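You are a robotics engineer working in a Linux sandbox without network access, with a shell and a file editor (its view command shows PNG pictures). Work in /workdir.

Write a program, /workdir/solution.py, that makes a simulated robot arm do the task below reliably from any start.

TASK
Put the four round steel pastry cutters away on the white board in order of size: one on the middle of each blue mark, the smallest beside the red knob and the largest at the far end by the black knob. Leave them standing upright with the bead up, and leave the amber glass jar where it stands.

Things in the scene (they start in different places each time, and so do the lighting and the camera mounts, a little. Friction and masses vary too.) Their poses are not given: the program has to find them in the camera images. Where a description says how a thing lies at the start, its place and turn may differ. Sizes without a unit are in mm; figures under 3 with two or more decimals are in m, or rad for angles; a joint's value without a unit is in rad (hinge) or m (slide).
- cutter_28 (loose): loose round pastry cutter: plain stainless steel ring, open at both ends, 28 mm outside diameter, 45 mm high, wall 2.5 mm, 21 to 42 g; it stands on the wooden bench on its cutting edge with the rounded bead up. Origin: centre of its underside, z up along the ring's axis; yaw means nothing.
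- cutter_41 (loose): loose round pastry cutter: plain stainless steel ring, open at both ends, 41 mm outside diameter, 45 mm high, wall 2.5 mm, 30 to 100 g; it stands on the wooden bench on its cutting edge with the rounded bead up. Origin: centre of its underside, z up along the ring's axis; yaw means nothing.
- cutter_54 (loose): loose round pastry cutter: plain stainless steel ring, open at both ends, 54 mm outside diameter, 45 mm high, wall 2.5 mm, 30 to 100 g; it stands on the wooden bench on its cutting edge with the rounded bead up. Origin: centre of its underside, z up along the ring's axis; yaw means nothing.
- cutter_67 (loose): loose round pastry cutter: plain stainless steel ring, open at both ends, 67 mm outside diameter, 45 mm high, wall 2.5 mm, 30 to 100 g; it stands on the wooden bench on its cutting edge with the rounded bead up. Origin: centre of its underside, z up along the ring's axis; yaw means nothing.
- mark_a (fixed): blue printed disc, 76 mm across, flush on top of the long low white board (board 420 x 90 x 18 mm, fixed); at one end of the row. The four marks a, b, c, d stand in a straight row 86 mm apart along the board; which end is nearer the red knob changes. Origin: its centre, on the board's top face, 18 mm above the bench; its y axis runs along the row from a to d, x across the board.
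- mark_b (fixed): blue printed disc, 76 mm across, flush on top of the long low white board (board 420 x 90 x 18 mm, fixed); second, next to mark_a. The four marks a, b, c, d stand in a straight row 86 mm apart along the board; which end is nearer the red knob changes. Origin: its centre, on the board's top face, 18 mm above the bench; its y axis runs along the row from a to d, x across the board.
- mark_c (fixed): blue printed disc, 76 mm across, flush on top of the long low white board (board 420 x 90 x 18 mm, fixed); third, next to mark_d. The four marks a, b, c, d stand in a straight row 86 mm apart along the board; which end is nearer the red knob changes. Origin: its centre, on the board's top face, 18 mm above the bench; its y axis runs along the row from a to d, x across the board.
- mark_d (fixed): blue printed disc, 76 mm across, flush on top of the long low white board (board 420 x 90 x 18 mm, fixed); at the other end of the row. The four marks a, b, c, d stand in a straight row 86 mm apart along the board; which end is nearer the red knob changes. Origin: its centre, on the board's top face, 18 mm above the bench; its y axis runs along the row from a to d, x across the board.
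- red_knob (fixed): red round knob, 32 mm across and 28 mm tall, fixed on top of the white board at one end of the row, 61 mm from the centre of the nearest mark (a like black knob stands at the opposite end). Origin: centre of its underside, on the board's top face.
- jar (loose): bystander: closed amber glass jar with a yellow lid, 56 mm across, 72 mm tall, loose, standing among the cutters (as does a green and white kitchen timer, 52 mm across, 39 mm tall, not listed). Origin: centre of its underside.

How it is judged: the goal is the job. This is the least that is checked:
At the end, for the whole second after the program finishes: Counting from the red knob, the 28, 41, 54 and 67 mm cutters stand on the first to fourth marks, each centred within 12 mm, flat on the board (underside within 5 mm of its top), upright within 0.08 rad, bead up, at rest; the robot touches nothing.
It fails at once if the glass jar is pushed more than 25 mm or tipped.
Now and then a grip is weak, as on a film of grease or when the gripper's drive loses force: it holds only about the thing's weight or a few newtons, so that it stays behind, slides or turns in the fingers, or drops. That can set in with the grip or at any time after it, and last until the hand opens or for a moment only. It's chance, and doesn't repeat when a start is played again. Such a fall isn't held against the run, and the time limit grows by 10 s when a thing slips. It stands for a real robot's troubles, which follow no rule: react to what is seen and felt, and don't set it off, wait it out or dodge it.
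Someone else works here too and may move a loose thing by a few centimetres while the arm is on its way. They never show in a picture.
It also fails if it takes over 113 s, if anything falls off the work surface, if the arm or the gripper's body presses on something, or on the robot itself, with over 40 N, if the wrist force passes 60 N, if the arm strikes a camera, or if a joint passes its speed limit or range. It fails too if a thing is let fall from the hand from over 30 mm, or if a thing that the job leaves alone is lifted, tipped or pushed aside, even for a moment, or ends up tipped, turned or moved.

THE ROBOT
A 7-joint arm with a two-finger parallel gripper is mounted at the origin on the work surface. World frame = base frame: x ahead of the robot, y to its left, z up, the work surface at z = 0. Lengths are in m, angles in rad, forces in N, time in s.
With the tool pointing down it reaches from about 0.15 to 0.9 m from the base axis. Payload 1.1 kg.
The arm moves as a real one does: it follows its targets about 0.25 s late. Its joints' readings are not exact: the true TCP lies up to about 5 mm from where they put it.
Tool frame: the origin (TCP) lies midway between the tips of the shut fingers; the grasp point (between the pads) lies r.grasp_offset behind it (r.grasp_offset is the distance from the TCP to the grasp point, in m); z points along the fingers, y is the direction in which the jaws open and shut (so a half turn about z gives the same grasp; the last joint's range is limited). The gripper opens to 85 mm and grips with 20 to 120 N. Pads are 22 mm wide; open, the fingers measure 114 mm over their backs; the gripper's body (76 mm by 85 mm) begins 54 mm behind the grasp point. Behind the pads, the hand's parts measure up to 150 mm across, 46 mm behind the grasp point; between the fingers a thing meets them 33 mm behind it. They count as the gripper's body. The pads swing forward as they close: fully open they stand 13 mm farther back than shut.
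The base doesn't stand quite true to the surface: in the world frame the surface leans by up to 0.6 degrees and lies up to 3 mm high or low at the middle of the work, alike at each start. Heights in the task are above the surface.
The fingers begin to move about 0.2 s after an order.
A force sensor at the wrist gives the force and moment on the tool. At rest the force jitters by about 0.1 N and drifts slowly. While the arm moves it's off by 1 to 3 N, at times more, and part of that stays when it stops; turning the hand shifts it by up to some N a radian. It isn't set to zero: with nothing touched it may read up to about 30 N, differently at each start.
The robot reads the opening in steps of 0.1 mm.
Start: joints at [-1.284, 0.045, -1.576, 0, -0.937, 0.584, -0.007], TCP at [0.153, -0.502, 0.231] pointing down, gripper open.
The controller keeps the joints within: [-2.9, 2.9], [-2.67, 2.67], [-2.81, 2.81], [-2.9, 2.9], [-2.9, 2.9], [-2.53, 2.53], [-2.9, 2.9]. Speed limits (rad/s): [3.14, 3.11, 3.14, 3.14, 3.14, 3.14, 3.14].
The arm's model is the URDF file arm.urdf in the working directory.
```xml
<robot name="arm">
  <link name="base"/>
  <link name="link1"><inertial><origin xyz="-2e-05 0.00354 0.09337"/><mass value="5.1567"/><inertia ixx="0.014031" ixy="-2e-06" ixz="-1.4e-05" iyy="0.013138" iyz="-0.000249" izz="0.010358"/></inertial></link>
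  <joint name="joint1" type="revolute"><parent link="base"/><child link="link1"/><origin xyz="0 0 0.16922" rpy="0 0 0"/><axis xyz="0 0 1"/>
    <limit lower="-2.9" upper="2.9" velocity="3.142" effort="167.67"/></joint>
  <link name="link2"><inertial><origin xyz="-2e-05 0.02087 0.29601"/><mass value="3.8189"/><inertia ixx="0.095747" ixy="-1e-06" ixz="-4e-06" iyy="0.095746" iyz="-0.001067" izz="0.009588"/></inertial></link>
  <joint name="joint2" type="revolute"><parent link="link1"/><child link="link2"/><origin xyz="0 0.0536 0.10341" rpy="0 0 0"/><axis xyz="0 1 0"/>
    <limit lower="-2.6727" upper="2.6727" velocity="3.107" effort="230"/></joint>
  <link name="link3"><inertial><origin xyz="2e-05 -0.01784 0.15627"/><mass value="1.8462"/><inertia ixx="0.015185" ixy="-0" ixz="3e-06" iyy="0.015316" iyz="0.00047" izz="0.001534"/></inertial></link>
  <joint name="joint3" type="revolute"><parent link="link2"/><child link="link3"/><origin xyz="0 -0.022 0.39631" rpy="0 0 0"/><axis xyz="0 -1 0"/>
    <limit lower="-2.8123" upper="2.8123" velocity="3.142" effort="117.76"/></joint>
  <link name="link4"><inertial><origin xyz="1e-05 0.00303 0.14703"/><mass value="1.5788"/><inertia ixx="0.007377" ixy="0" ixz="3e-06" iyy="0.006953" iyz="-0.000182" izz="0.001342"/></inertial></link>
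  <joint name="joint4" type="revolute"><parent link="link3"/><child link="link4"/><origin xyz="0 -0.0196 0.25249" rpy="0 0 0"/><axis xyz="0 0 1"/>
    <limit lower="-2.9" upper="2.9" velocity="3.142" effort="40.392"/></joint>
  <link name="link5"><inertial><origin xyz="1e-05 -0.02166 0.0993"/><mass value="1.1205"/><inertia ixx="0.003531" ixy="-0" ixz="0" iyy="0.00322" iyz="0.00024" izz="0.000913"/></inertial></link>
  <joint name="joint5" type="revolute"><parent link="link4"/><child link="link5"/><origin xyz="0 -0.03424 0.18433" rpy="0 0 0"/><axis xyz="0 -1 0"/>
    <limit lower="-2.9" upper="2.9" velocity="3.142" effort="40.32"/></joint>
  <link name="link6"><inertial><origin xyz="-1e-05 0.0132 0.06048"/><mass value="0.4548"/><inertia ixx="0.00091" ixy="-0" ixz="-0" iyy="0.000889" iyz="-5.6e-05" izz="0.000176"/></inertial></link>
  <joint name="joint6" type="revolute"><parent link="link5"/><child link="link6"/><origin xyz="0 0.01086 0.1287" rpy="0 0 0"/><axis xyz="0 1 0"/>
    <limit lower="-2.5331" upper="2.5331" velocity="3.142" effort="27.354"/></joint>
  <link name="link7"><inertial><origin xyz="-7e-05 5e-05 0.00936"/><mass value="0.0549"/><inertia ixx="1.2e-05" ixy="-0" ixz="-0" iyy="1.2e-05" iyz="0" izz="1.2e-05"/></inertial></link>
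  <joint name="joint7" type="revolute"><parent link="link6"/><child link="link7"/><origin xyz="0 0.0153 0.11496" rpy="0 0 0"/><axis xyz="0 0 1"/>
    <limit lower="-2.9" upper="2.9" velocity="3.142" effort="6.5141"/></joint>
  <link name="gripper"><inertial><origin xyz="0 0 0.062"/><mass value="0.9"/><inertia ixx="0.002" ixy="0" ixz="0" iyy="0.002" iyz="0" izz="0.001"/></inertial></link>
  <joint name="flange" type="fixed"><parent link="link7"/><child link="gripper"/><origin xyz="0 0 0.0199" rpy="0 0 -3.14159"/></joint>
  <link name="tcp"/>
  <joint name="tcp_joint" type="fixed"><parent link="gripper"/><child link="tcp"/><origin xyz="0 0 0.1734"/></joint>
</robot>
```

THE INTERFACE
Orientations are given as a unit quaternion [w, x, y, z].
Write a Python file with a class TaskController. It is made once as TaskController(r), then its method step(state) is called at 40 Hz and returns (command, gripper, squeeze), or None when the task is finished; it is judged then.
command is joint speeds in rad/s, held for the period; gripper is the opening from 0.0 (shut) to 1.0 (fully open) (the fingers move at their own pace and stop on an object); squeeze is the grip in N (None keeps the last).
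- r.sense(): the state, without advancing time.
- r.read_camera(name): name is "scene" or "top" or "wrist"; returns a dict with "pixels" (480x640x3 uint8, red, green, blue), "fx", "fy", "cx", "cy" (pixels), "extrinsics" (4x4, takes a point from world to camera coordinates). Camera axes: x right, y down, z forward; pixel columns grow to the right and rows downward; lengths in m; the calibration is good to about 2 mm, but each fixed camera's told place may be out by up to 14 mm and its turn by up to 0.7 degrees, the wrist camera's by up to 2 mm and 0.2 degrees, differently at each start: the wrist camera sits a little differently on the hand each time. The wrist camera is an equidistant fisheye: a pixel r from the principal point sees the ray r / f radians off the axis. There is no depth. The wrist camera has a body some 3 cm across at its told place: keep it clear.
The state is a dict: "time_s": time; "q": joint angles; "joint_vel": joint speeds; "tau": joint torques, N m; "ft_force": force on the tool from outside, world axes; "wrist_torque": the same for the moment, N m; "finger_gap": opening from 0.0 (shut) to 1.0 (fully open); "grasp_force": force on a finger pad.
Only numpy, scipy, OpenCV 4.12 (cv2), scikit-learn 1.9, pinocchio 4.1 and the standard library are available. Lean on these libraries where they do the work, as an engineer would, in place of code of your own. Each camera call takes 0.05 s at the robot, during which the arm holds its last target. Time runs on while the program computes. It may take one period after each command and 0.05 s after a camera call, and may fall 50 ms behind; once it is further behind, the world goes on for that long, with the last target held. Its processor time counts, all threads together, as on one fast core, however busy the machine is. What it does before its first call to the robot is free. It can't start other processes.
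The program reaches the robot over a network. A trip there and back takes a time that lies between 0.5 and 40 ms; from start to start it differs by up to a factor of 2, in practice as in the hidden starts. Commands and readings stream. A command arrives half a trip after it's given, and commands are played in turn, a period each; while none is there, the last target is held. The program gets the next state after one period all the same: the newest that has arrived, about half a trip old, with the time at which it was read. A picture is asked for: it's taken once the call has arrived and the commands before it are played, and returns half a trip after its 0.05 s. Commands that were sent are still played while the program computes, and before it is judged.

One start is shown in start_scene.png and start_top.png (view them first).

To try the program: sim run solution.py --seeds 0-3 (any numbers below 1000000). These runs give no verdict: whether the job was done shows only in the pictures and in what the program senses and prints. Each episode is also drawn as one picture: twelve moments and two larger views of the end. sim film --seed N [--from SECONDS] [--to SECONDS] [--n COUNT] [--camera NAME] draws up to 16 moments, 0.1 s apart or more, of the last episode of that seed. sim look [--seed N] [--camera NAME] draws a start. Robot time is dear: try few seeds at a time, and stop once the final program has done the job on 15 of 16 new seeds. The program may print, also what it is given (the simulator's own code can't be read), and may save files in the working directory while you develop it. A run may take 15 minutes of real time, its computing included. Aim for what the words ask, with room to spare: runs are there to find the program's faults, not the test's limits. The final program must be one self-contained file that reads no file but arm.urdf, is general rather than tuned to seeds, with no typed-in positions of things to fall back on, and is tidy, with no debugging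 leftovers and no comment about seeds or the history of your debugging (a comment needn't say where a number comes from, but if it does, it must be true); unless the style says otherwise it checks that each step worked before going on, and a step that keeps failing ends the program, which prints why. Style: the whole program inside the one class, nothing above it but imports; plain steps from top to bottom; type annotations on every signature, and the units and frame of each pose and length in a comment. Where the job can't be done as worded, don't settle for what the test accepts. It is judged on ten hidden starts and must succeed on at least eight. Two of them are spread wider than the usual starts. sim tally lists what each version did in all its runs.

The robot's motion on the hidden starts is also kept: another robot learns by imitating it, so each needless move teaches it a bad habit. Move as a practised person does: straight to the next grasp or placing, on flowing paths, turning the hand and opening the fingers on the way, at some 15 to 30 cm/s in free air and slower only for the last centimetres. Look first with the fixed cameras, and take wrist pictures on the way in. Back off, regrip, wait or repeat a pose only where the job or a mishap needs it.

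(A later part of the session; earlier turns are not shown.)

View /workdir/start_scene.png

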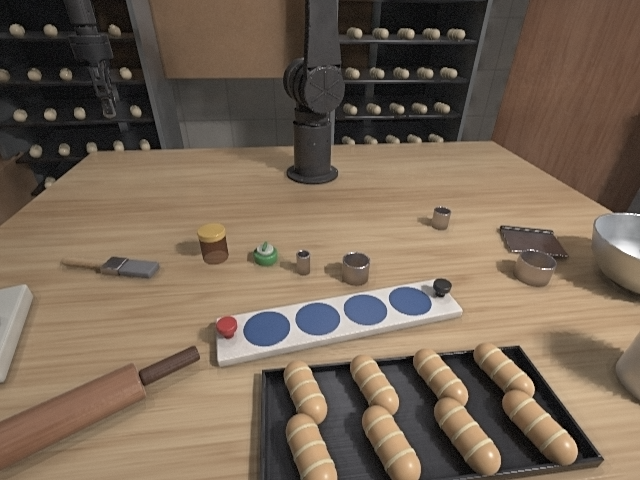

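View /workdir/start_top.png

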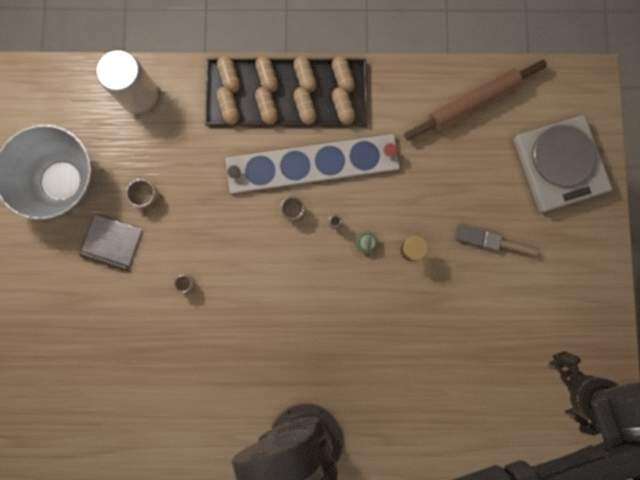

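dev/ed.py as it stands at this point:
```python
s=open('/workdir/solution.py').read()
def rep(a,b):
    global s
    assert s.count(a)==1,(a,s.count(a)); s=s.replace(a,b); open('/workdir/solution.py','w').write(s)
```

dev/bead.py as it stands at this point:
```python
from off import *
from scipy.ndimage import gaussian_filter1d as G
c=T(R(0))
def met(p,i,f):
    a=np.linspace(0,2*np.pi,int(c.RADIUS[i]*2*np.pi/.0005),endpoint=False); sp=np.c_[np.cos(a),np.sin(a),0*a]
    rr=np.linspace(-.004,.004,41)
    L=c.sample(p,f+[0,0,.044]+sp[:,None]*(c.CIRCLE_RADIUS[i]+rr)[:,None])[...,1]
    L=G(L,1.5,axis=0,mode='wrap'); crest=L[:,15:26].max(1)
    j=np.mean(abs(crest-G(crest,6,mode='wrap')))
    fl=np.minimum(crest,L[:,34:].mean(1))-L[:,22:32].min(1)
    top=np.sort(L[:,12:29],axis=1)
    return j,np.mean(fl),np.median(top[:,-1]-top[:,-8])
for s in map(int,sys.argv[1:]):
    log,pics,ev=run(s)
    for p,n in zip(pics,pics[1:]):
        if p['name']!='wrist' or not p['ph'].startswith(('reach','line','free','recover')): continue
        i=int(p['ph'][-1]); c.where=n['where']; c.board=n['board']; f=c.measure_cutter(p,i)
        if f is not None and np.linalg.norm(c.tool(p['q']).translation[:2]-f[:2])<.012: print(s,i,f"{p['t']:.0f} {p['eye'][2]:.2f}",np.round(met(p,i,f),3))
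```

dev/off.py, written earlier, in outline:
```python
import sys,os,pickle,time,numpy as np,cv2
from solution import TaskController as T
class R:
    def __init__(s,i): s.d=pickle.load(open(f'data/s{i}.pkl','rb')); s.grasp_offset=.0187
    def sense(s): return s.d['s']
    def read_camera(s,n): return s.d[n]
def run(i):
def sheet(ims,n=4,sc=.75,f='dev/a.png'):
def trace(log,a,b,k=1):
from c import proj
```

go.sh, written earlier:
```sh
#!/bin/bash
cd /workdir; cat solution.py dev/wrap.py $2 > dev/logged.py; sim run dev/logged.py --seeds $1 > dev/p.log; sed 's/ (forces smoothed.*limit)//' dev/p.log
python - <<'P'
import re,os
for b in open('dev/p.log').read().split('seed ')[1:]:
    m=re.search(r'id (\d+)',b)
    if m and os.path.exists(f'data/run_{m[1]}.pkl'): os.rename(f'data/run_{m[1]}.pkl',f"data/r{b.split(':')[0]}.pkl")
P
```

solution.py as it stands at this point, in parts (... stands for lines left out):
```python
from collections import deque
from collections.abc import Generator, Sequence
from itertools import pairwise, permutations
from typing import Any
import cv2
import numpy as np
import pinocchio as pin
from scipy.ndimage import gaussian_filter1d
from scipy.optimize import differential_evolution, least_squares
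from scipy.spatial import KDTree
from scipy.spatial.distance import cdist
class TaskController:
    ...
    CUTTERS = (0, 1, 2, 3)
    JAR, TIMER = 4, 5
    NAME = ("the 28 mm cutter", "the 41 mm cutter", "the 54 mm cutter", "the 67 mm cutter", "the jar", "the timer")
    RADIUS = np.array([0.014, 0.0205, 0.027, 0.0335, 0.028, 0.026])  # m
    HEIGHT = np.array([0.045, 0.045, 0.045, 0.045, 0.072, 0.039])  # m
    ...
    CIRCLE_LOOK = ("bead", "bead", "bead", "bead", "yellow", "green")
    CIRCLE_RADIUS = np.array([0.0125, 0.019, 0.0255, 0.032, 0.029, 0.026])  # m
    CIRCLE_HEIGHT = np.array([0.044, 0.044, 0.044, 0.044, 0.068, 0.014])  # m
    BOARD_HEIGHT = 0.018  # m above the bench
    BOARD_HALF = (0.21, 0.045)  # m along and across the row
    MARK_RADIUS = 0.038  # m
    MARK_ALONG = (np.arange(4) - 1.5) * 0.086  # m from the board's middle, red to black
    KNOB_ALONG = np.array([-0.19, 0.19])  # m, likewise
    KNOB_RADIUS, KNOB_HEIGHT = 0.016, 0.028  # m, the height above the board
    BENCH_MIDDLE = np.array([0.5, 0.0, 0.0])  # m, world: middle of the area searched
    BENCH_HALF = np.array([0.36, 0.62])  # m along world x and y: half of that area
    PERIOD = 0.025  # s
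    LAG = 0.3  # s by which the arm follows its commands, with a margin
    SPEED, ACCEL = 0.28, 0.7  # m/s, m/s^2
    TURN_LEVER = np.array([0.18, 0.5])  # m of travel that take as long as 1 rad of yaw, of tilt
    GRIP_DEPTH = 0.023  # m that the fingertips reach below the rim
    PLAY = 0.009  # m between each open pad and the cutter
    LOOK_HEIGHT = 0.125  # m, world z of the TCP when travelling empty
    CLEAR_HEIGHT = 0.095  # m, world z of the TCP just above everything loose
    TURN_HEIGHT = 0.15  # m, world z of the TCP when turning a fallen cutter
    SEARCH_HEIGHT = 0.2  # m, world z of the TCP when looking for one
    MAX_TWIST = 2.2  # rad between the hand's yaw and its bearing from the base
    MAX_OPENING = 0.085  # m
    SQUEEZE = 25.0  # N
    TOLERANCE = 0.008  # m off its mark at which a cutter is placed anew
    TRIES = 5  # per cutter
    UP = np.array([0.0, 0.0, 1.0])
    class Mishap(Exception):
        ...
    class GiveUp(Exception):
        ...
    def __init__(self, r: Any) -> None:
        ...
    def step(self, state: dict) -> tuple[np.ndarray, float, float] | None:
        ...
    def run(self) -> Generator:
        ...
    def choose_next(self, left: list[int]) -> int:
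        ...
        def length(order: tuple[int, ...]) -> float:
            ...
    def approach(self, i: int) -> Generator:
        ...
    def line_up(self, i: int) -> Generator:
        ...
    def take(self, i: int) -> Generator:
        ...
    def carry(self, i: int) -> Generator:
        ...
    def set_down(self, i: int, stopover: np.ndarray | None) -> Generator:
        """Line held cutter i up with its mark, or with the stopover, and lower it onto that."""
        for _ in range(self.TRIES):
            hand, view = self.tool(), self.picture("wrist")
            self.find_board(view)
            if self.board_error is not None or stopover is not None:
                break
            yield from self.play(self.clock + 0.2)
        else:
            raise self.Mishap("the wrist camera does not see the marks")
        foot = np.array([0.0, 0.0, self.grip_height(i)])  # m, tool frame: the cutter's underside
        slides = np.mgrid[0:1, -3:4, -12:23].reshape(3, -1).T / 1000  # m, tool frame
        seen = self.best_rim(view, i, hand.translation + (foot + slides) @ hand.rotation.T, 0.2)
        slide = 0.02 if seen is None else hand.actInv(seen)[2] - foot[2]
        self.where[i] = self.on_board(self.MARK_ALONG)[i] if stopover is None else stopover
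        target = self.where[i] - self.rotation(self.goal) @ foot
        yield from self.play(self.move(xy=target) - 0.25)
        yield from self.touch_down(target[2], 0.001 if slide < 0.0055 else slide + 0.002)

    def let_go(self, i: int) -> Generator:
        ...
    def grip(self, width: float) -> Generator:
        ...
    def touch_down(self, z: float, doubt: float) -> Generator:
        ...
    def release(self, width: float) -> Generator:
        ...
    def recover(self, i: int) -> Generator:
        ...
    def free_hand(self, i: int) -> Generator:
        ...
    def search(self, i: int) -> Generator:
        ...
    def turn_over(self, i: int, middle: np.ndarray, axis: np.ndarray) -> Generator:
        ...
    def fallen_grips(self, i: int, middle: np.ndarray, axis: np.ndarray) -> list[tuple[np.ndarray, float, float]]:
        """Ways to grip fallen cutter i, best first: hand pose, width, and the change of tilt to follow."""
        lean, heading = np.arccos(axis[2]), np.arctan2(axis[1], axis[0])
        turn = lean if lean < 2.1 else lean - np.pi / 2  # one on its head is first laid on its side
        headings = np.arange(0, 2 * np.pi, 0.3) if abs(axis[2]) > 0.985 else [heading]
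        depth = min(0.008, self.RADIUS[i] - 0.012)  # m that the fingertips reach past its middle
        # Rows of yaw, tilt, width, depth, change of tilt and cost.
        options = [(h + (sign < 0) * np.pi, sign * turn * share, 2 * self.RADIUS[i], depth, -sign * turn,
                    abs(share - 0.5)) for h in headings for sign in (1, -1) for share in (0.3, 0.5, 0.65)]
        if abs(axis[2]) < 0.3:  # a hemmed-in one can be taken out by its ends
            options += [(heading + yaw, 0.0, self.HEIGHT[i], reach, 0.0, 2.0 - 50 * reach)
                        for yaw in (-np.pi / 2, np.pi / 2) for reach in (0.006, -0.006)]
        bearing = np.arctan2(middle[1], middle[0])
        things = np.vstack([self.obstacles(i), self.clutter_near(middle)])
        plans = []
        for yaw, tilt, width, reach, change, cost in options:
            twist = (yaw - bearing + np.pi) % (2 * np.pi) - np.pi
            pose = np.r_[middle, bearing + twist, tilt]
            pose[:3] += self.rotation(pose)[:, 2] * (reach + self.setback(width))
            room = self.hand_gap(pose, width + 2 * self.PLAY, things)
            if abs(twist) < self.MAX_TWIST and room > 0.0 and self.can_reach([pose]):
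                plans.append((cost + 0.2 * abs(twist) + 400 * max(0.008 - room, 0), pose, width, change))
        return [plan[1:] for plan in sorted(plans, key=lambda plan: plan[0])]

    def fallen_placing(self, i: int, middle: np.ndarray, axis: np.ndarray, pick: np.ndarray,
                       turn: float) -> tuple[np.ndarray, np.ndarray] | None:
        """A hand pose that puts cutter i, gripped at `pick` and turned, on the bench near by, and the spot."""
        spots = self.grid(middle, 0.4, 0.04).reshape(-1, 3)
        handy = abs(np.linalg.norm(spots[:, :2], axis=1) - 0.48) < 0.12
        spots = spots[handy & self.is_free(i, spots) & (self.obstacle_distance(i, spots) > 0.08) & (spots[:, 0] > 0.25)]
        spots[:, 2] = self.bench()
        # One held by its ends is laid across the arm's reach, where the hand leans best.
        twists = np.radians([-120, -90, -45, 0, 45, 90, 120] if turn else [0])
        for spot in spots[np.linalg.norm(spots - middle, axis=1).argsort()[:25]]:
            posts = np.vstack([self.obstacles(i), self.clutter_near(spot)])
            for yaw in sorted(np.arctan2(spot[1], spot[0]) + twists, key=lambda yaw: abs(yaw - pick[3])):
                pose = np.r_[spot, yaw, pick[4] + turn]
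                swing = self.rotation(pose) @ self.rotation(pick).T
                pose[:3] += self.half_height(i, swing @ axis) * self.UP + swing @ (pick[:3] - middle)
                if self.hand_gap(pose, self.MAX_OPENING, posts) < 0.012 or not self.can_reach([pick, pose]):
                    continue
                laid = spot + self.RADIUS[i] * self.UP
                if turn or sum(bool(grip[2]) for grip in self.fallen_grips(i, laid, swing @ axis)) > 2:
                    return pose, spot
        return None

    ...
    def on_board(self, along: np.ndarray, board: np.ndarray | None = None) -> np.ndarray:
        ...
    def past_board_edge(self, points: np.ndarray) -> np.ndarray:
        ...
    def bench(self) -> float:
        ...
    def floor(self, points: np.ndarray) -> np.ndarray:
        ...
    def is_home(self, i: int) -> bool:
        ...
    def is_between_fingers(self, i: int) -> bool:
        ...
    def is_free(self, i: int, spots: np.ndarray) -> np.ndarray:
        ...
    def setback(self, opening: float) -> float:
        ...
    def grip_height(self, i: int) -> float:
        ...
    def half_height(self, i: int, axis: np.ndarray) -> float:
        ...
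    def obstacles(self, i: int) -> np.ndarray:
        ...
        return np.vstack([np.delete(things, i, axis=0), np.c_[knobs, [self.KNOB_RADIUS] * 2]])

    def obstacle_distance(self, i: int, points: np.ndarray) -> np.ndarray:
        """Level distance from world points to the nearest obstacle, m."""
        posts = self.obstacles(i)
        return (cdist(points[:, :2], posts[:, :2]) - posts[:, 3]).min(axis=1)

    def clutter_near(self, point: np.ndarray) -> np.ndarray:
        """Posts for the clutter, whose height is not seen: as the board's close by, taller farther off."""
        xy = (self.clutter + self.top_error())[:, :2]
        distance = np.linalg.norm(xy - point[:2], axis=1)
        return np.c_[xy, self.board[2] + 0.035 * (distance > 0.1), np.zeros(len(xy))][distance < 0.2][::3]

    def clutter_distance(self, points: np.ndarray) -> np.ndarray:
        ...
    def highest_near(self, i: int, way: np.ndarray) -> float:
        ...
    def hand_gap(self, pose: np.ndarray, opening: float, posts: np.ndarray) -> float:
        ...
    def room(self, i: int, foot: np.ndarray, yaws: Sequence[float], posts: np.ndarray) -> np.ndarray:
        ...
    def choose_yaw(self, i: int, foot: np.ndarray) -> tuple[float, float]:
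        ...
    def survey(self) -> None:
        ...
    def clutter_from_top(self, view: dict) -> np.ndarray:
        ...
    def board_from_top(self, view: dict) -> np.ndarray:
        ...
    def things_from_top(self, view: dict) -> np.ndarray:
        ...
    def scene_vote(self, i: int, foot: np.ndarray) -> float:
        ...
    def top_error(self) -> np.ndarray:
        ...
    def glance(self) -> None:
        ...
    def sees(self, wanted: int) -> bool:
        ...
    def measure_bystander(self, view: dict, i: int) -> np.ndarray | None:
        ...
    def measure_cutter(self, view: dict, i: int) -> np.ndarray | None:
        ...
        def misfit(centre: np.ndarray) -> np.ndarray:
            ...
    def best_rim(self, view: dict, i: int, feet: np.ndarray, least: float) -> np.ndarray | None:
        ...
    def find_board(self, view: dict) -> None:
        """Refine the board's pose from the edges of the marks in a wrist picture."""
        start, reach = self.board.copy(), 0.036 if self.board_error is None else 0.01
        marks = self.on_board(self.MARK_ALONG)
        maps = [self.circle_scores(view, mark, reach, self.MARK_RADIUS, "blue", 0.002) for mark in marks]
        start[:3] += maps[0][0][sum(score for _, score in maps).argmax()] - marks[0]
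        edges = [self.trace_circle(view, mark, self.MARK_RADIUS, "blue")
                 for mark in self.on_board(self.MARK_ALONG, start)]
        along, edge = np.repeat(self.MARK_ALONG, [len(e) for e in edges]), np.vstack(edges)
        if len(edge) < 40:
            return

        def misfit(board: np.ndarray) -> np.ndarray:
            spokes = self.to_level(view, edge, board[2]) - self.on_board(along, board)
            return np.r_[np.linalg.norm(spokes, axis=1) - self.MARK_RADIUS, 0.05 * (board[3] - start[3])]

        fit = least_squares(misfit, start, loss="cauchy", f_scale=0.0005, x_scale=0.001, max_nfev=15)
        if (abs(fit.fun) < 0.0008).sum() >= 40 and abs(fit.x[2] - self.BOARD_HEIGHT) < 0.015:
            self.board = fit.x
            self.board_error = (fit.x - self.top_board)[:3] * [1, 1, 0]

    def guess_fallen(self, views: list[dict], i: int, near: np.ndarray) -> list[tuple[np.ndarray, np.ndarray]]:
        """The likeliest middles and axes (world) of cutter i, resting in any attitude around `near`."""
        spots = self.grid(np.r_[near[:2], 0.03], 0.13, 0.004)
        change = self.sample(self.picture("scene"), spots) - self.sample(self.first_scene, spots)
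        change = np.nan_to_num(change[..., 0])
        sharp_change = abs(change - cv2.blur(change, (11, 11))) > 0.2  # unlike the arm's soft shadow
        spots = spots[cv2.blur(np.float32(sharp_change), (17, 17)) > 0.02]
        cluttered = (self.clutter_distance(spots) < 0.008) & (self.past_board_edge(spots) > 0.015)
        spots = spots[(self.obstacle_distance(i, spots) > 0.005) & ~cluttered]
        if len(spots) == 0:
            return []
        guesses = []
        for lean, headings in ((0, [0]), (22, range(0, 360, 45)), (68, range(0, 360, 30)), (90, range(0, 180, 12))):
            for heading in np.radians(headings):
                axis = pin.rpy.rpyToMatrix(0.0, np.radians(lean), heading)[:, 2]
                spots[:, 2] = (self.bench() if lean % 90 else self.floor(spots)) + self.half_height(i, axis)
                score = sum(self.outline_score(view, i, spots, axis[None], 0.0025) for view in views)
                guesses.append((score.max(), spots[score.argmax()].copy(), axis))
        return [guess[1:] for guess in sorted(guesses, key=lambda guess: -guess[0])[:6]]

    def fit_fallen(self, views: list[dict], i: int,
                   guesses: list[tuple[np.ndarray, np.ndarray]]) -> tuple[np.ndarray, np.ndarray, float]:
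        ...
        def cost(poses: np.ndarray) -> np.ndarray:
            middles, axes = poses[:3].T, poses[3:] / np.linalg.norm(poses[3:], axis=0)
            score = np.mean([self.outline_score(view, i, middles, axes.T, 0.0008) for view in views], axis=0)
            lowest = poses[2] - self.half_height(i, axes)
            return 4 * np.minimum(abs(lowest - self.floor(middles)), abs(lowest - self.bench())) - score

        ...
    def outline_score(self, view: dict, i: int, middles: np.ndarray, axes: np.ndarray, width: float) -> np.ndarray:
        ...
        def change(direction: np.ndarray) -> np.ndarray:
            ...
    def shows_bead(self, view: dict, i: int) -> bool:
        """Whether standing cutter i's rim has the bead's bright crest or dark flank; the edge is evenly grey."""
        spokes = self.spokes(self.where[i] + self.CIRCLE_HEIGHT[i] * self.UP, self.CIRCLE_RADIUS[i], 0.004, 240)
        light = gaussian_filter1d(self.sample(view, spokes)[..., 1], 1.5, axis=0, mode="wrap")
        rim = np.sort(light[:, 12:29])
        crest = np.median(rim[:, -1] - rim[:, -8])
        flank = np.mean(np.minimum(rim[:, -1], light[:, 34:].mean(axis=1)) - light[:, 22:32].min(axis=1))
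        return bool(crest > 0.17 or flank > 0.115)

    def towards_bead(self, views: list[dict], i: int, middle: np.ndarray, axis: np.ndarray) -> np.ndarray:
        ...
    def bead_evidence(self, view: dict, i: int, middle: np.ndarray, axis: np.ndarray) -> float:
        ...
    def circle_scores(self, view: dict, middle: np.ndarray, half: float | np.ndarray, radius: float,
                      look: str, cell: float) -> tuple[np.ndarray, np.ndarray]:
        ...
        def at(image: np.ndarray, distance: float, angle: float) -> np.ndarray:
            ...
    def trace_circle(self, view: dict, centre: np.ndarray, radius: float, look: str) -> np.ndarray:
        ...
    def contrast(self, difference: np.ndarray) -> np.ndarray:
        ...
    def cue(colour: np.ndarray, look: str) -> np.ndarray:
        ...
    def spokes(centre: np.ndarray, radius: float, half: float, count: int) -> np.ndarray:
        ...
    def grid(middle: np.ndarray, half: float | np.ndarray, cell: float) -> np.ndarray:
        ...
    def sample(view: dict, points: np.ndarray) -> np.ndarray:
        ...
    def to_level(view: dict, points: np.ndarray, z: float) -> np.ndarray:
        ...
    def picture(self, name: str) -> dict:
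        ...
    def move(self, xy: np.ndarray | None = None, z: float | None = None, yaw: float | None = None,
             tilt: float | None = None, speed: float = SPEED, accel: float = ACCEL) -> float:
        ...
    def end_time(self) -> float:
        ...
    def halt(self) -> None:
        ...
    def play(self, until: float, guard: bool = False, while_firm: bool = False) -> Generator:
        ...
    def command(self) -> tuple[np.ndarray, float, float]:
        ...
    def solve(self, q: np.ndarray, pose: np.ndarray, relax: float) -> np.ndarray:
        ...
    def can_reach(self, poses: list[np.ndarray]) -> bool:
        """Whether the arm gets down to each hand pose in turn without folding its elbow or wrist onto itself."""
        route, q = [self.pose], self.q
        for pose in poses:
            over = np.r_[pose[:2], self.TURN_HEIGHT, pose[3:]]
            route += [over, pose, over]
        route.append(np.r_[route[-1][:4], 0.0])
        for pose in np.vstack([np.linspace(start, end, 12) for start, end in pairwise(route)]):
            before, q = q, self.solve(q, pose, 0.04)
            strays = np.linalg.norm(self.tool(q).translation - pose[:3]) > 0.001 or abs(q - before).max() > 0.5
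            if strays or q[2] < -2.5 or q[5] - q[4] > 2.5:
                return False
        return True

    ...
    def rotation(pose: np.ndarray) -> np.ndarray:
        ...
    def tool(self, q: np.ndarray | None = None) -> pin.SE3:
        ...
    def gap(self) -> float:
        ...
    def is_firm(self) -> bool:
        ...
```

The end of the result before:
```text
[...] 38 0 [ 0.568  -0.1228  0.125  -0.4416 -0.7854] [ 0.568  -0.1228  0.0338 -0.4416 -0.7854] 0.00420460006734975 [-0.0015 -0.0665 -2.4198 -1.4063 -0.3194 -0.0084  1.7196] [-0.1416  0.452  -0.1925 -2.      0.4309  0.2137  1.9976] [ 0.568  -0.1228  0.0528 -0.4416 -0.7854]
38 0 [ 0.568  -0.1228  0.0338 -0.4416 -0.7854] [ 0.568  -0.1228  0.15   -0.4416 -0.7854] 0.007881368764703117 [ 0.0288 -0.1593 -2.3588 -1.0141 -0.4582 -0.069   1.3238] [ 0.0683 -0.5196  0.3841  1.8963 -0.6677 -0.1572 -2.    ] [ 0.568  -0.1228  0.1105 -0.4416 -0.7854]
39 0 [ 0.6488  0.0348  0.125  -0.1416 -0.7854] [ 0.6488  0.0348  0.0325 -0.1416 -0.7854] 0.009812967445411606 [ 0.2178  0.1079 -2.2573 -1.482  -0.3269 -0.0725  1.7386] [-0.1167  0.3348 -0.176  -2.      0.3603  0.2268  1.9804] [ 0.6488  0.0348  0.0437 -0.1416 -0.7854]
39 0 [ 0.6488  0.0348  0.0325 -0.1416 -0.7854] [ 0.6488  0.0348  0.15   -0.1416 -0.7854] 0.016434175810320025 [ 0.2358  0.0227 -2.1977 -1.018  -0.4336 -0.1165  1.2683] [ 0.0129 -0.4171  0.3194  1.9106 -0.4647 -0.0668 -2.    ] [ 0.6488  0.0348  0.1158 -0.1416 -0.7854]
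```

```bash
cd /workdir/dev; python - <<'E'
from ed import rep
rep("if strays or q[2] < -2.5 or q[5] - q[4] > 2.5:","if strays or q[2] < -2.5 or q[5] - q[4] > 2.5 or q[4] > -0.65:")
rep("without folding its elbow or wrist onto itself.","without folding up or straightening its wrist.")
E
python mc.py; ./go.sh 3,11,12 dev/drop2.py | grep -v -e drawn -e ' t='; ./go.sh 13 dev/drop3.py | grep -v  -e ' t='
```

```text
X 1 0 [0.5803 0.0852 0.032 ] [ 0.0475 -0.9989  0.    ] -0.015 0
X 10 0 [0.5749 0.0497 0.032 ] [0.3117 0.9502 0.    ] -0.007 0
X 11 2 [0.4083 0.2484 0.027 ] [ 0.1392 -0.9903  0.    ] 0.124 0
Counter({'T': 100, 'ET': 57, 'head:TT': 40, 'X': 3}) 0.25872403000000155
seed 3: stopped at 13.62 s: the force at the wrist passed 60 N (13.62 s, 1.77 s of it while the program computed)
  peaks: {'wrist_N': 60.2, 'joint_speed': 0.17}; upsets: ['cutter_28 was moved 25 mm at 1.7 s']
  printed:
    id 926438
      forced drop 0 5.0
    The grip on the 28 mm cutter went slack.
    Mishap with the 28 mm cutter: it slipped from the fingers
       fit [ 0.6205 -0.1918  0.034 ] [-0.0061 -0.1661  0.9861] 0.7973704018160015
       fit [ 0.6199 -0.1933  0.0396] [-0.0265 -0.1483  0.9886] 0.8104975745744643
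       plan [-0.0265 -0.1483  0.9886] [ 0.6199 -0.1934  0.0372 -1.3416 -0.0756] 0.15 [ 0.4998 -0.2331  0.0327 -1.222   0.0756]
seed 11: ran (12.75 s, 1.79 s of it while the program computed)
  peaks: {'wrist_N': 10.14, 'joint_speed': 0.16}
  printed:
    id 115534
      forced drop 1 5.0
    The grip on the 41 mm cutter went slack.
    Mishap with the 41 mm cutter: it slipped from the fingers
       fit [ 0.5037 -0.1184  0.0176] [ 0.9983 -0.0461  0.0368] 0.8149267280317012
       fit [ 0.5037 -0.1187  0.0173] [ 0.9982 -0.0462  0.0371] 0.7857748332021641
    Stopped: the 41 mm cutter has fallen where the hand cannot get at it
    off mm [516.2 273.2 273.2 170.9]
seed 12: ran (88.6 s, 4.46 s of it while the program computed)
  peaks: {'wrist_N': 25.75, 'joint_speed': 0.48}
  printed:
    id 106744
      forced drop 0 5.1
    The grip on the 28 mm cutter went slack.
    Mishap with the 28 mm cutter: it slipped from the fingers
       fit [ 0.555  -0.0296  0.0135] [-0.5031  0.8642 -0.0113] 0.7558781010857147
       fit [ 0.5546 -0.0304  0.0155] [-0.4833  0.8754 -0.0097] 0.7445010009621352
       plan [-0.4833  0.8754 -0.0097] [ 0.5554 -0.0319  0.0138 -1.0664 -0.7902] 1.58 [ 0.5155 -0.0289  0.0227 -2.1534  0.7902]
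      forced drop 1 33.0
    The grip on the 41 mm cutter went slack.
    Mishap with the 41 mm cutter: it slipped from the fingers
       fit [0.5171 0.1457 0.0229] [ 0.9953 -0.0957 -0.0129] 0.7922583911451383
       fit [0.5155 0.147  0.0169] [ 0.9938 -0.1109 -0.0126] 0.7677088956883669
       plan [-0.9938  0.1109  0.0126] [0.5155 0.147  0.0089 1.4597 0.    ] 0.0 [0.5155 0.147  0.0137 0.2777 0.    ]
       fit [0.5178 0.1457 0.0207] [-0.2632  0.9646 -0.0179] 0.8340005796108901
       fit [0.5178 0.1458 0.0206] [-0.2795  0.9601 -0.0078] 0.8410281893568564
       plan [-0.2795  0.9601 -0.0078] [ 0.5197  0.1393  0.014  -1.2875 -0.7893] 1.58 [ 0.5195  0.1523  0.0167 -1.82    0.7893]
    The grip on the 54 mm cutter went slack.
    All four cutters stand on their marks.
    off mm [1.9 1.9 0.6 0.9]
3 run
seed 13: ran (52.41 s, 2.12 s of it while the program computed)
  peaks: {'wrist_N': 22.71, 'joint_speed': 0.33}; upsets: ['cutter_28 was moved 32 mm at 5.5 s']
  printed:
    id 126758
      forced drop 1 24.4
    The grip on the 41 mm cutter went slack.
    Mishap with the 41 mm cutter: it slipped from the fingers
       fit [ 0.5254 -0.0049  0.0189] [ 0.9462  0.3222 -0.0292] 0.8007516069370896
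       fit [ 0.5252 -0.0048  0.0186] [ 0.9525  0.303  -0.0296] 0.776113841222163
       plan [ 0.9525  0.303  -0.0296] [ 0.521  -0.0061  0.0102  0.308   0.4801] -1.6 [ 0.4928 -0.161   0.0193  0.458  -1.1203]
    All four cutters stand on their marks.
    off mm [5.5 3.2 2.2 7.3]
seed 13 drawn, picture: /workdir/pics/film_93_13.png
1 run
```

```bash
cd /workdir; sim film --seed 3 --from 5 --to 13.6 --n 12 --camera wrist; cp pics/$(ls -t pics | head -1) dev/b.png; cd dev; python bead.py 13; cp ../data/r13.pkl ../data/r913.pkl; python - <<'E'
from off import *
log,pics,ev=run(13); print('\n'.join(e[:170] for e in ev if 'board' in e or 'sees let' in e)); sheet([p['pixels'] for p in pics if p['name']=='wrist' and p['ph'][:3] in('set','let')]+[p['pixels'] for p in pics if p['ph']=='line_up1']+[p['pixels'] for p in run(11)[1][-4:]],5,.6)
c=T(R(11));c.survey();p=run(11)[1][-1];c.where=p['where'];c.board=p['board'];c.board_error=(c.board-c.top_board)[:3]*[1,1,0];c.q=p['q'];c.pose=run(11)[0][-1][1]
m,a=np.array([ 0.5037,-0.1187,0.0173]),np.array([0.9982,-0.0462,0.0371]); print(c.where,c.fallen_grips(1,m,a),c.fallen_grips(1,m,-a))
E
```

View /workdir/dev/b.png

View /workdir/dev/a.png

```text
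picture: /workdir/pics/part_1_3.png
13 3 3 0.24 [0.026 0.161 0.381]
13 2 10 0.24 [0.011 0.343 0.265]
13 0 16 0.24 [0.007 0.271 0.309]
13 1 22 0.24 [0.022 0.189 0.343]
13 1 45 0.24 [0.019 0.079 0.172]
13 1 46 0.24 [0.02  0.083 0.177]
13 1 46 0.24 [0.019 0.091 0.172]
13 1 46 0.23 [0.019 0.09  0.172]
2.00 board [0.632  0.0445 0.018  1.5847] False
2.56 board [0.632  0.0445 0.018  1.5847] False
5.88 board [0.6128 0.0274 0.0185 1.5712] True
7.58 sees let_go3 True {3: [0.6116, 0.1573, 0.0183]}
12.49 board [0.6129 0.0268 0.0186 1.5731] True
14.19 sees let_go2 True {2: [0.6122, 0.0695, 0.0184], 5: [0.4933, -0.0511, 0.0]}
18.82 board [0.6147 0.0269 0.0185 1.573 ] True
20.50 sees let_go0 True {0: [0.6144, -0.1029, 0.0202]}
24.61 board [0.6147 0.0268 0.0189 1.5756] True
48.58 board [0.6188 0.0266 0.0191 1.5717] True
50.36 sees let_go1 True {1: [0.6208, -0.0191, 0.0182], 2: [0.6167, 0.0691, 0.0183]}
[[ 0.528  -0.2867  0.    ]
 [ 0.5037 -0.1187 -0.0023]
 [ 0.435   0.2758  0.    ]
 [ 0.4431 -0.1197 -0.0009]
 [ 0.465   0.1903  0.    ]
 [ 0.4814  0.0429  0.    ]] [(array([ 0.4995, -0.1185,  0.0088, -0.0463,  0.4601]), np.float64(0.041), np.float64(-1.5336878107172816)), (array([ 0.4971, -0.1184,  0.0105, -0.0463,  0.7668]), np.float64(0.041), np.float64(-1.5336878107172816))] []
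```

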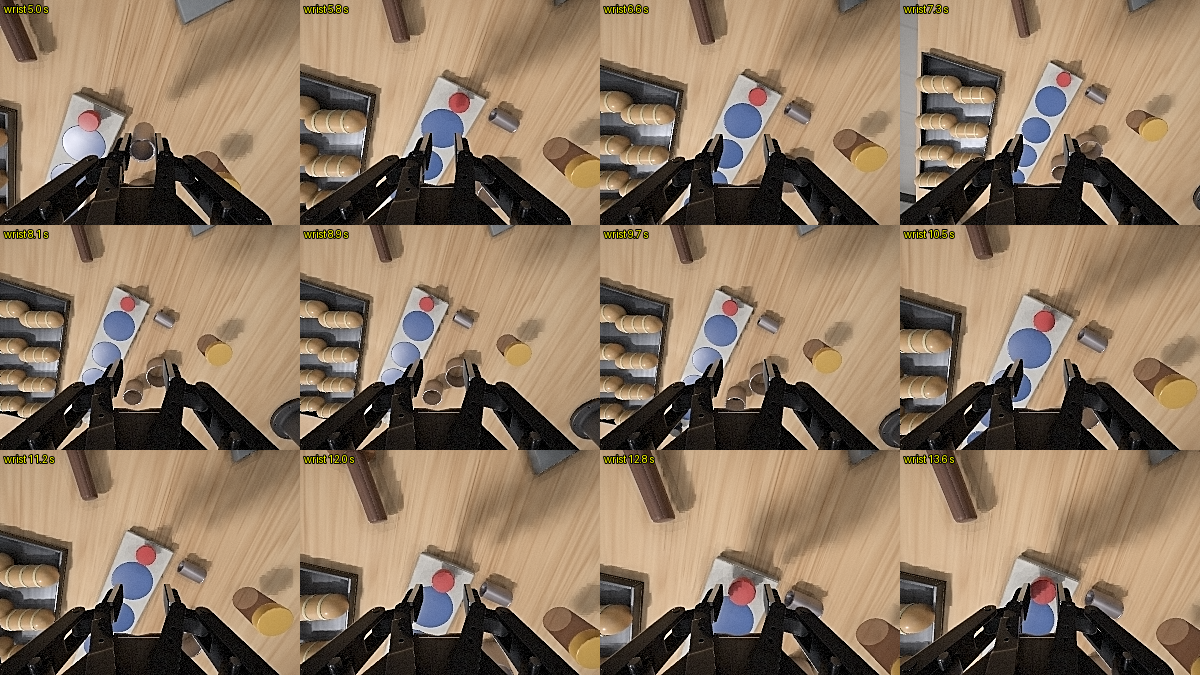

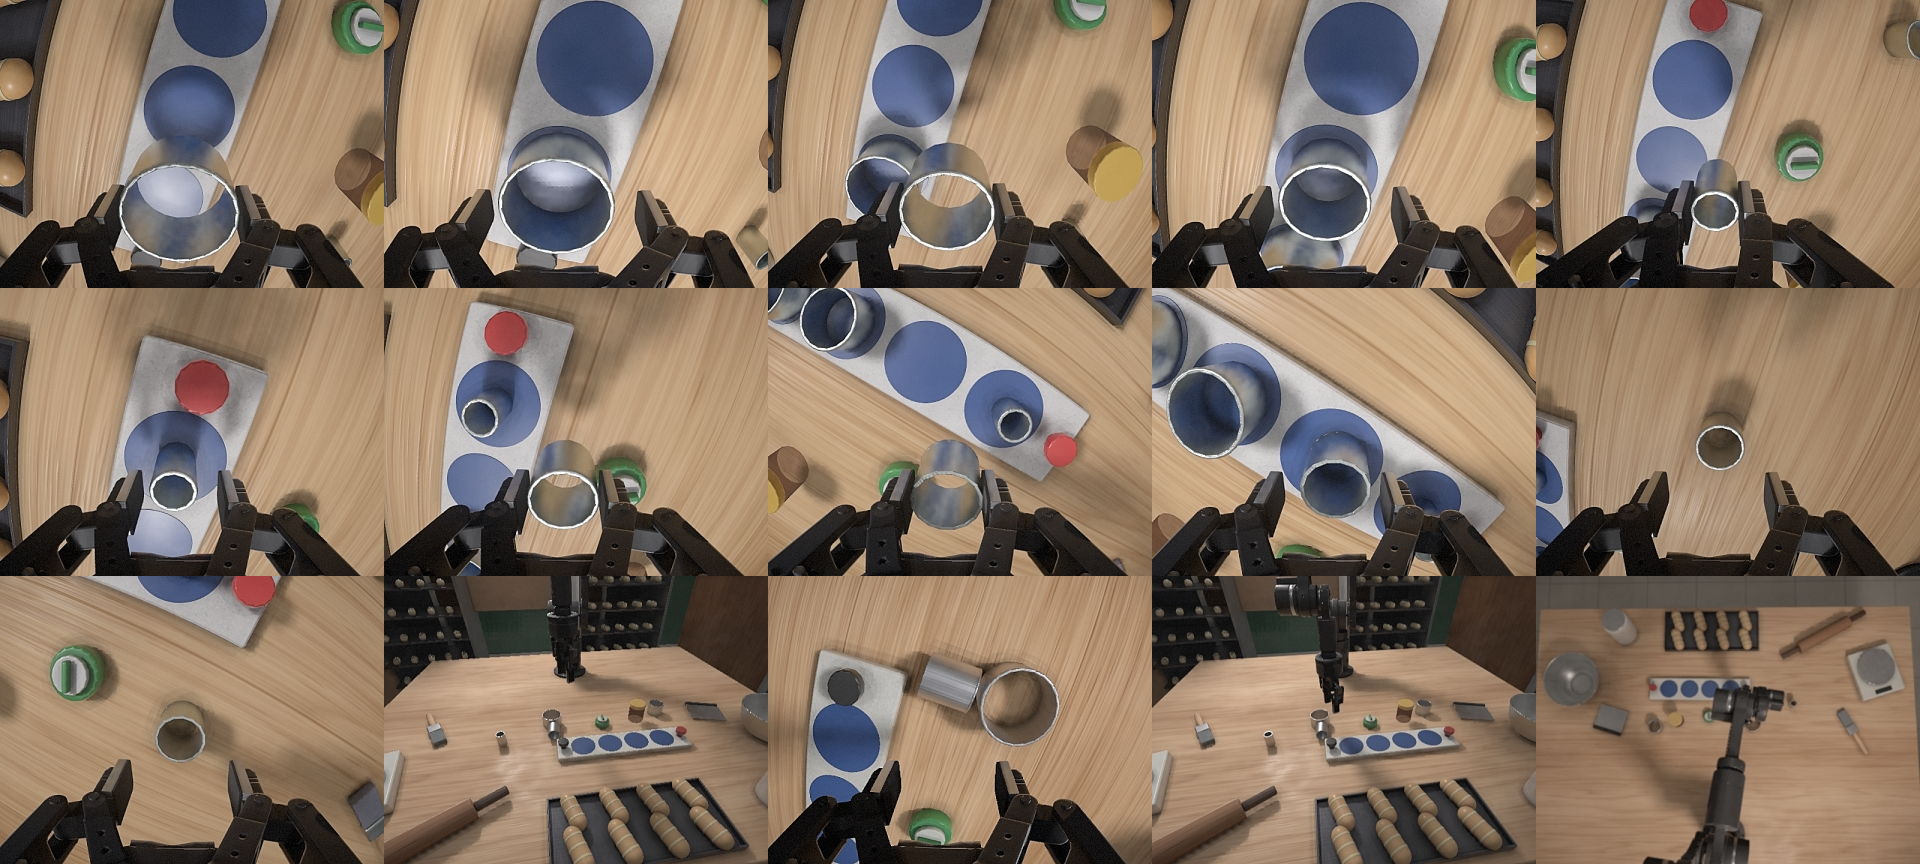

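```bash
cd /workdir/dev; python - <<'E'
from ed import rep
rep("crest > 0.17 or flank > 0.115","crest > 0.22 or flank > 0.112")
rep("(self.obstacle_distance(i, spots) > 0.005) & ~cluttered","(self.overlap(i, spots) == 0) & ~cluttered")
rep('''            return 4 * np.minimum(abs(lowest - self.floor(middles)), abs(lowest - self.bench())) - score''','''            hover = np.minimum(abs(lowest - self.floor(middles)), abs(lowest - self.bench()))
            return 4 * hover + 50 * self.overlap(i, middles) - score''')
rep('''    def clutter_near(''','''    def overlap(self, i: int, middles: np.ndarray) -> np.ndarray:
        """How far cutter i, in whatever attitude at these middles (world), must cut into an obstacle, m."""
        return np.maximum(min(self.RADIUS[i], self.HEIGHT[i] / 2) - 0.003 - self.obstacle_distance(i, middles), 0)

    def clutter_near(''')
rep('''        return [guess[1:] for guess in sorted(guesses, key=lambda guess: -guess[0])[:6]]''','''        chosen = []
        for _, middle, axis in sorted(guesses, key=lambda guess: -guess[0]):
            if sum(np.linalg.norm(middle - other) < 0.02 for other, _ in chosen) < 3:
                chosen.append((middle, axis))
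        return chosen[:9]''')
rep('''        if abs(axis[2]) < 0.3:  # a hemmed-in one can be taken out by its ends
''','''        # A hemmed-in one is first taken out from straight above, by its sides or by its ends.
        options += [(heading + yaw, 0.0, 2 * self.RADIUS[i], 0.006, 0.0, 1.5) for yaw in (0.0, np.pi)]
        if abs(axis[2]) < 0.3:
''')
rep('''        # One held by its ends is laid across the arm's reach, where the hand leans best.
        twists = np.radians([-120, -90, -45, 0, 45, 90, 120] if turn else [0])''','''        twists = np.radians([-120, -90, -45, 0, 45, 90, 120])''')
rep('''                laid = spot + self.RADIUS[i] * self.UP
''','''                laid = spot + self.RADIUS[i] * self.UP  # one only taken out must be easy to turn from there
''')
rep('''            self.board = fit.x
''','''            self.where[self.past_board_edge(self.where) < 0] += (fit.x - self.board)[:3]
            self.board = fit.x
''')
rep('''        slide = 0.02 if seen is None else hand.actInv(seen)[2] - foot[2]
''','''        slide = 0.02  # m down through the fingers, at worst
        if seen is not None:
            _, foot[1], slide = hand.actInv(seen) - foot
''')
E
python mc.py;  ./go.sh 3,11 dev/drop2.py | grep -v -e drawn -e ' t='; ./go.sh 13 dev/drop3.py | grep -v  -e ' t='
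```

```text
Counter({'T': 100, 'ET': 60, 'head:TT': 40}) 0.48041531399999826
seed 3: stopped at 103.72 s: the program stopped with an error, or used up its computing time (103.72 s, 7.73 s of it while the program computed)
  peaks: {'wrist_N': 24.26, 'joint_speed': 0.51}; upsets: ['cutter_28 was moved 25 mm at 1.6 s']
  printed:
    Traceback (most recent call last):
      File "/workdir/dev/logged.py", line 1058, in step
      File "/workdir/dev/logged.py", line 1038, in step
        pickle.dump((s.log,s.pics,s.ev),open(f'data/run_{s.id}.pkl','wb'))
        ~~~~~~~~~~~^^^^^^^^^^^^^^^^^^^^^^^^^^^^^^^^^^^^^^^^^^^^^^^^^^^^^^^
    OSError: [Errno 27] File too large
    id 926438
      forced drop 0 4.9
    The grip on the 28 mm cutter went slack.
    Mishap with the 28 mm cutter: it slipped from the fingers
       fit [ 0.5304 -0.1808  0.0167] [-0.9949  0.0899  0.0453] 0.7785095634190263
       fit [ 0.5291 -0.1808  0.0137] [-0.9968  0.0794 -0.0101] 0.783711032226378
       plan [-0.9968  0.0794 -0.0101] [ 0.5291 -0.1808  0.0073 -0.0795  0.    ] 0.0 [ 0.5291 -0.2608  0.0179  1.1129  0.    ]
       fit [ 0.5315 -0.261   0.0156] [0.4621 0.8866 0.0185] 0.8129562073594859
       fit [ 0.5315 -0.2609  0.016 ] [0.4625 0.8865 0.0177] 0.7883800016554819
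       plan [0.4625 0.8865 0.0177] [ 0.531  -0.2619  0.0138  1.0899  0.4659] -1.55 [ 0.5325 -0.259   0.0315  1.1144 -1.0872]
    Mishap with the 28 mm cutter: it slipped from the fingers
       fit [ 0.5298 -0.2618  0.019 ] [ 0.4527  0.8916 -0.0127] 0.7841912933294815
       fit [ 0.5307 -0.2612  0.0167] [ 0.4504  0.8907 -0.0606] 0.7493804076349827
       plan [ 0.4504  0.8907 -0.0606] [ 0.5302 -0.2622  0.0145  1.1026  0.4894] -1.63 [ 0.5317 -0.2592  0.0316  1.1134 -1.142 ]
       glance 59.2 [0.0257 0.     0.0211 0.     0.     0.    ]
    Mishap with the 67 mm cutter: it is not seen standing where it was put
    Mishap with the 67 mm cutter: the fingers did not close on it
       glance 69.8 [0.     0.     0.0357 0.     0.     0.    ]
       fit [0.6671 0.0904 0.0342] [0.0589 0.3485 0.9355] 0.8836837100389616
       fit [0.668  0.0929 0.0368] [0.051  0.2885 0.9561] 0.8932549929143474
    Mishap with the 67 mm cutter: it is not seen standing where it was put
    Mishap with the 67 mm cutter: the fingers did not close on it
       glance 84.2 [0.     0.     0.0332 0.     0.     0.    ]
    Mishap with the 67 mm cutter: the fingers did not close on it
      forced drop 1 91.6
    The grip on the 41 mm cutter went slack.
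    Mishap with the 41 mm cutter: it slipped from the fingers
       glance 92.1 [0.     0.     0.     0.     0.     0.0318]
       glance 101.7 [0.     0.     0.0376 0.     0.     0.    ]
    Stopped: the 67 mm cutter is not on its mark after 5 tries
    off mm [ 3.2  3.   4.9 53.3]
seed 11: stopped at 112.12 s: the program stopped with an error, or used up its computing time (112.12 s, 9.62 s of it while the program computed)
  peaks: {'wrist_N': 53.8, 'joint_speed': 0.58}
  printed:
    Traceback (most recent call last):
      File "/workdir/dev/logged.py", line 1058, in step
      File "/workdir/dev/logged.py", line 1038, in step
        pickle.dump((s.log,s.pics,s.ev),open(f'data/run_{s.id}.pkl','wb'))
        ~~~~~~~~~~~^^^^^^^^^^^^^^^^^^^^^^^^^^^^^^^^^^^^^^^^^^^^^^^^^^^^^^^
    OSError: [Errno 27] File too large
    id 115534
      forced drop 1 5.0
    The grip on the 41 mm cutter went slack.
    Mishap with the 41 mm cutter: it slipped from the fingers
       fit [ 0.5034 -0.1184  0.0185] [ 0.9987 -0.0466 -0.0211] 0.8275290549579303
       fit [ 0.5033 -0.1185  0.0177] [ 0.999  -0.0404 -0.0193] 0.7913786364890529
       plan [-0.999   0.0404  0.0193] [ 0.5033 -0.1185  0.0102 -0.0404  0.    ] 0.0 [ 0.4233 -0.2385  0.0115  1.0577  0.    ]
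       fit [ 0.4264 -0.2405  0.0171] [ 0.4967  0.8677 -0.021 ] 0.7634721797399673
       fit [ 0.4264 -0.2404  0.0171] [ 0.5013  0.865  -0.0197] 0.7491257542760665
       plan [-0.5013 -0.865   0.0197] [ 0.4297 -0.2347  0.0103  1.0456 -0.7755] 1.55 [ 0.4246 -0.234   0.0138 -1.2988  0.7755]
    Mishap with the 67 mm cutter: it is not seen standing where it was put
       fit [ 0.5967 -0.0219  0.0292] [ 0.0451 -0.1097  0.9929] 0.9534207235667184
       fit [ 0.597  -0.0258  0.0335] [ 0.0914 -0.0673  0.9935] 0.9242514204355171
      forced drop 0 66.9
    The grip on the 28 mm cutter went slack.
    Mishap with the 28 mm cutter: it slipped from the fingers
       glance 67.4 [0.    0.    0.    0.    0.    0.024]
       fit [0.4946 0.0941 0.0101] [-0.7727  0.6333  0.0424] 0.8561307650138502
       fit [0.4947 0.0941 0.0105] [-0.7726  0.6331  0.0486] 0.8825521271449623
       plan [-0.7726  0.6331  0.0486] [0.4947 0.0941 0.0026 0.8843 0.    ] 0.0 [0.3747 0.0141 0.0024 0.0375 0.    ]
       fit [0.3775 0.0105 0.0094] [-0.0395  0.9992 -0.0061] 0.8698230153564769
       fit [0.3771 0.0112 0.0088] [-0.019   0.9997  0.0125] 0.8656781384183277
       plan [-0.019   0.9997  0.0125] [0.3771 0.0095 0.007  1.5898 0.7792] -1.56 [ 0.377   0.0129  0.016   1.6005 -0.7792]
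    The grip on the 28 mm cutter went slack.
    WRAPPER TIME
    off mm [10.7  9.1  0.9 10.9]
2 run
seed 13: ran (86.87 s, 4.79 s of it while the program computed)
  peaks: {'wrist_N': 21.94, 'joint_speed': 0.33}; upsets: ['cutter_28 was moved 32 mm at 5.5 s']
  printed:
    id 126758
    The grip on the 41 mm cutter went slack.
      forced drop 1 26.0
    The grip on the 41 mm cutter went slack.
    Mishap with the 41 mm cutter: it slipped from the fingers
       fit [ 0.5354 -0.0721  0.0227] [-0.9975  0.0678 -0.0219] 0.8035866083781525
       fit [ 0.5342 -0.072   0.0213] [-0.9973  0.0611  0.0404] 0.7794223783475193
       plan [ 0.9973 -0.0611 -0.0404] [ 0.5298 -0.0717  0.0129 -0.0612  0.4834] -1.61 [ 0.5021 -0.1885  0.0189  0.4149 -1.1279]
       plan [-0. -0. -1.] [ 0.4929 -0.1925  0.0155 -0.2832  0.7854] -1.57 [ 0.5054 -0.1917  0.0142  0.4142 -0.7854]
       fit [ 0.5061 -0.1995  0.0226] [ 0.9249  0.3782 -0.0377] 0.7124212233083675
       fit [ 0.5052 -0.1996  0.0209] [0.9249 0.3793 0.0246] 0.7051440538276722
       plan [0.9249 0.3793 0.0246] [ 0.5013 -0.2012  0.0125  0.3892  0.4639] -1.55 [ 0.5129 -0.1962  0.0185  0.4092 -1.0823]
    All four cutters stand on their marks.
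    off mm [1.1 3.1 0.7 0.8]
seed 13 drawn, picture: /workdir/pics/film_96_13.png
1 run
```

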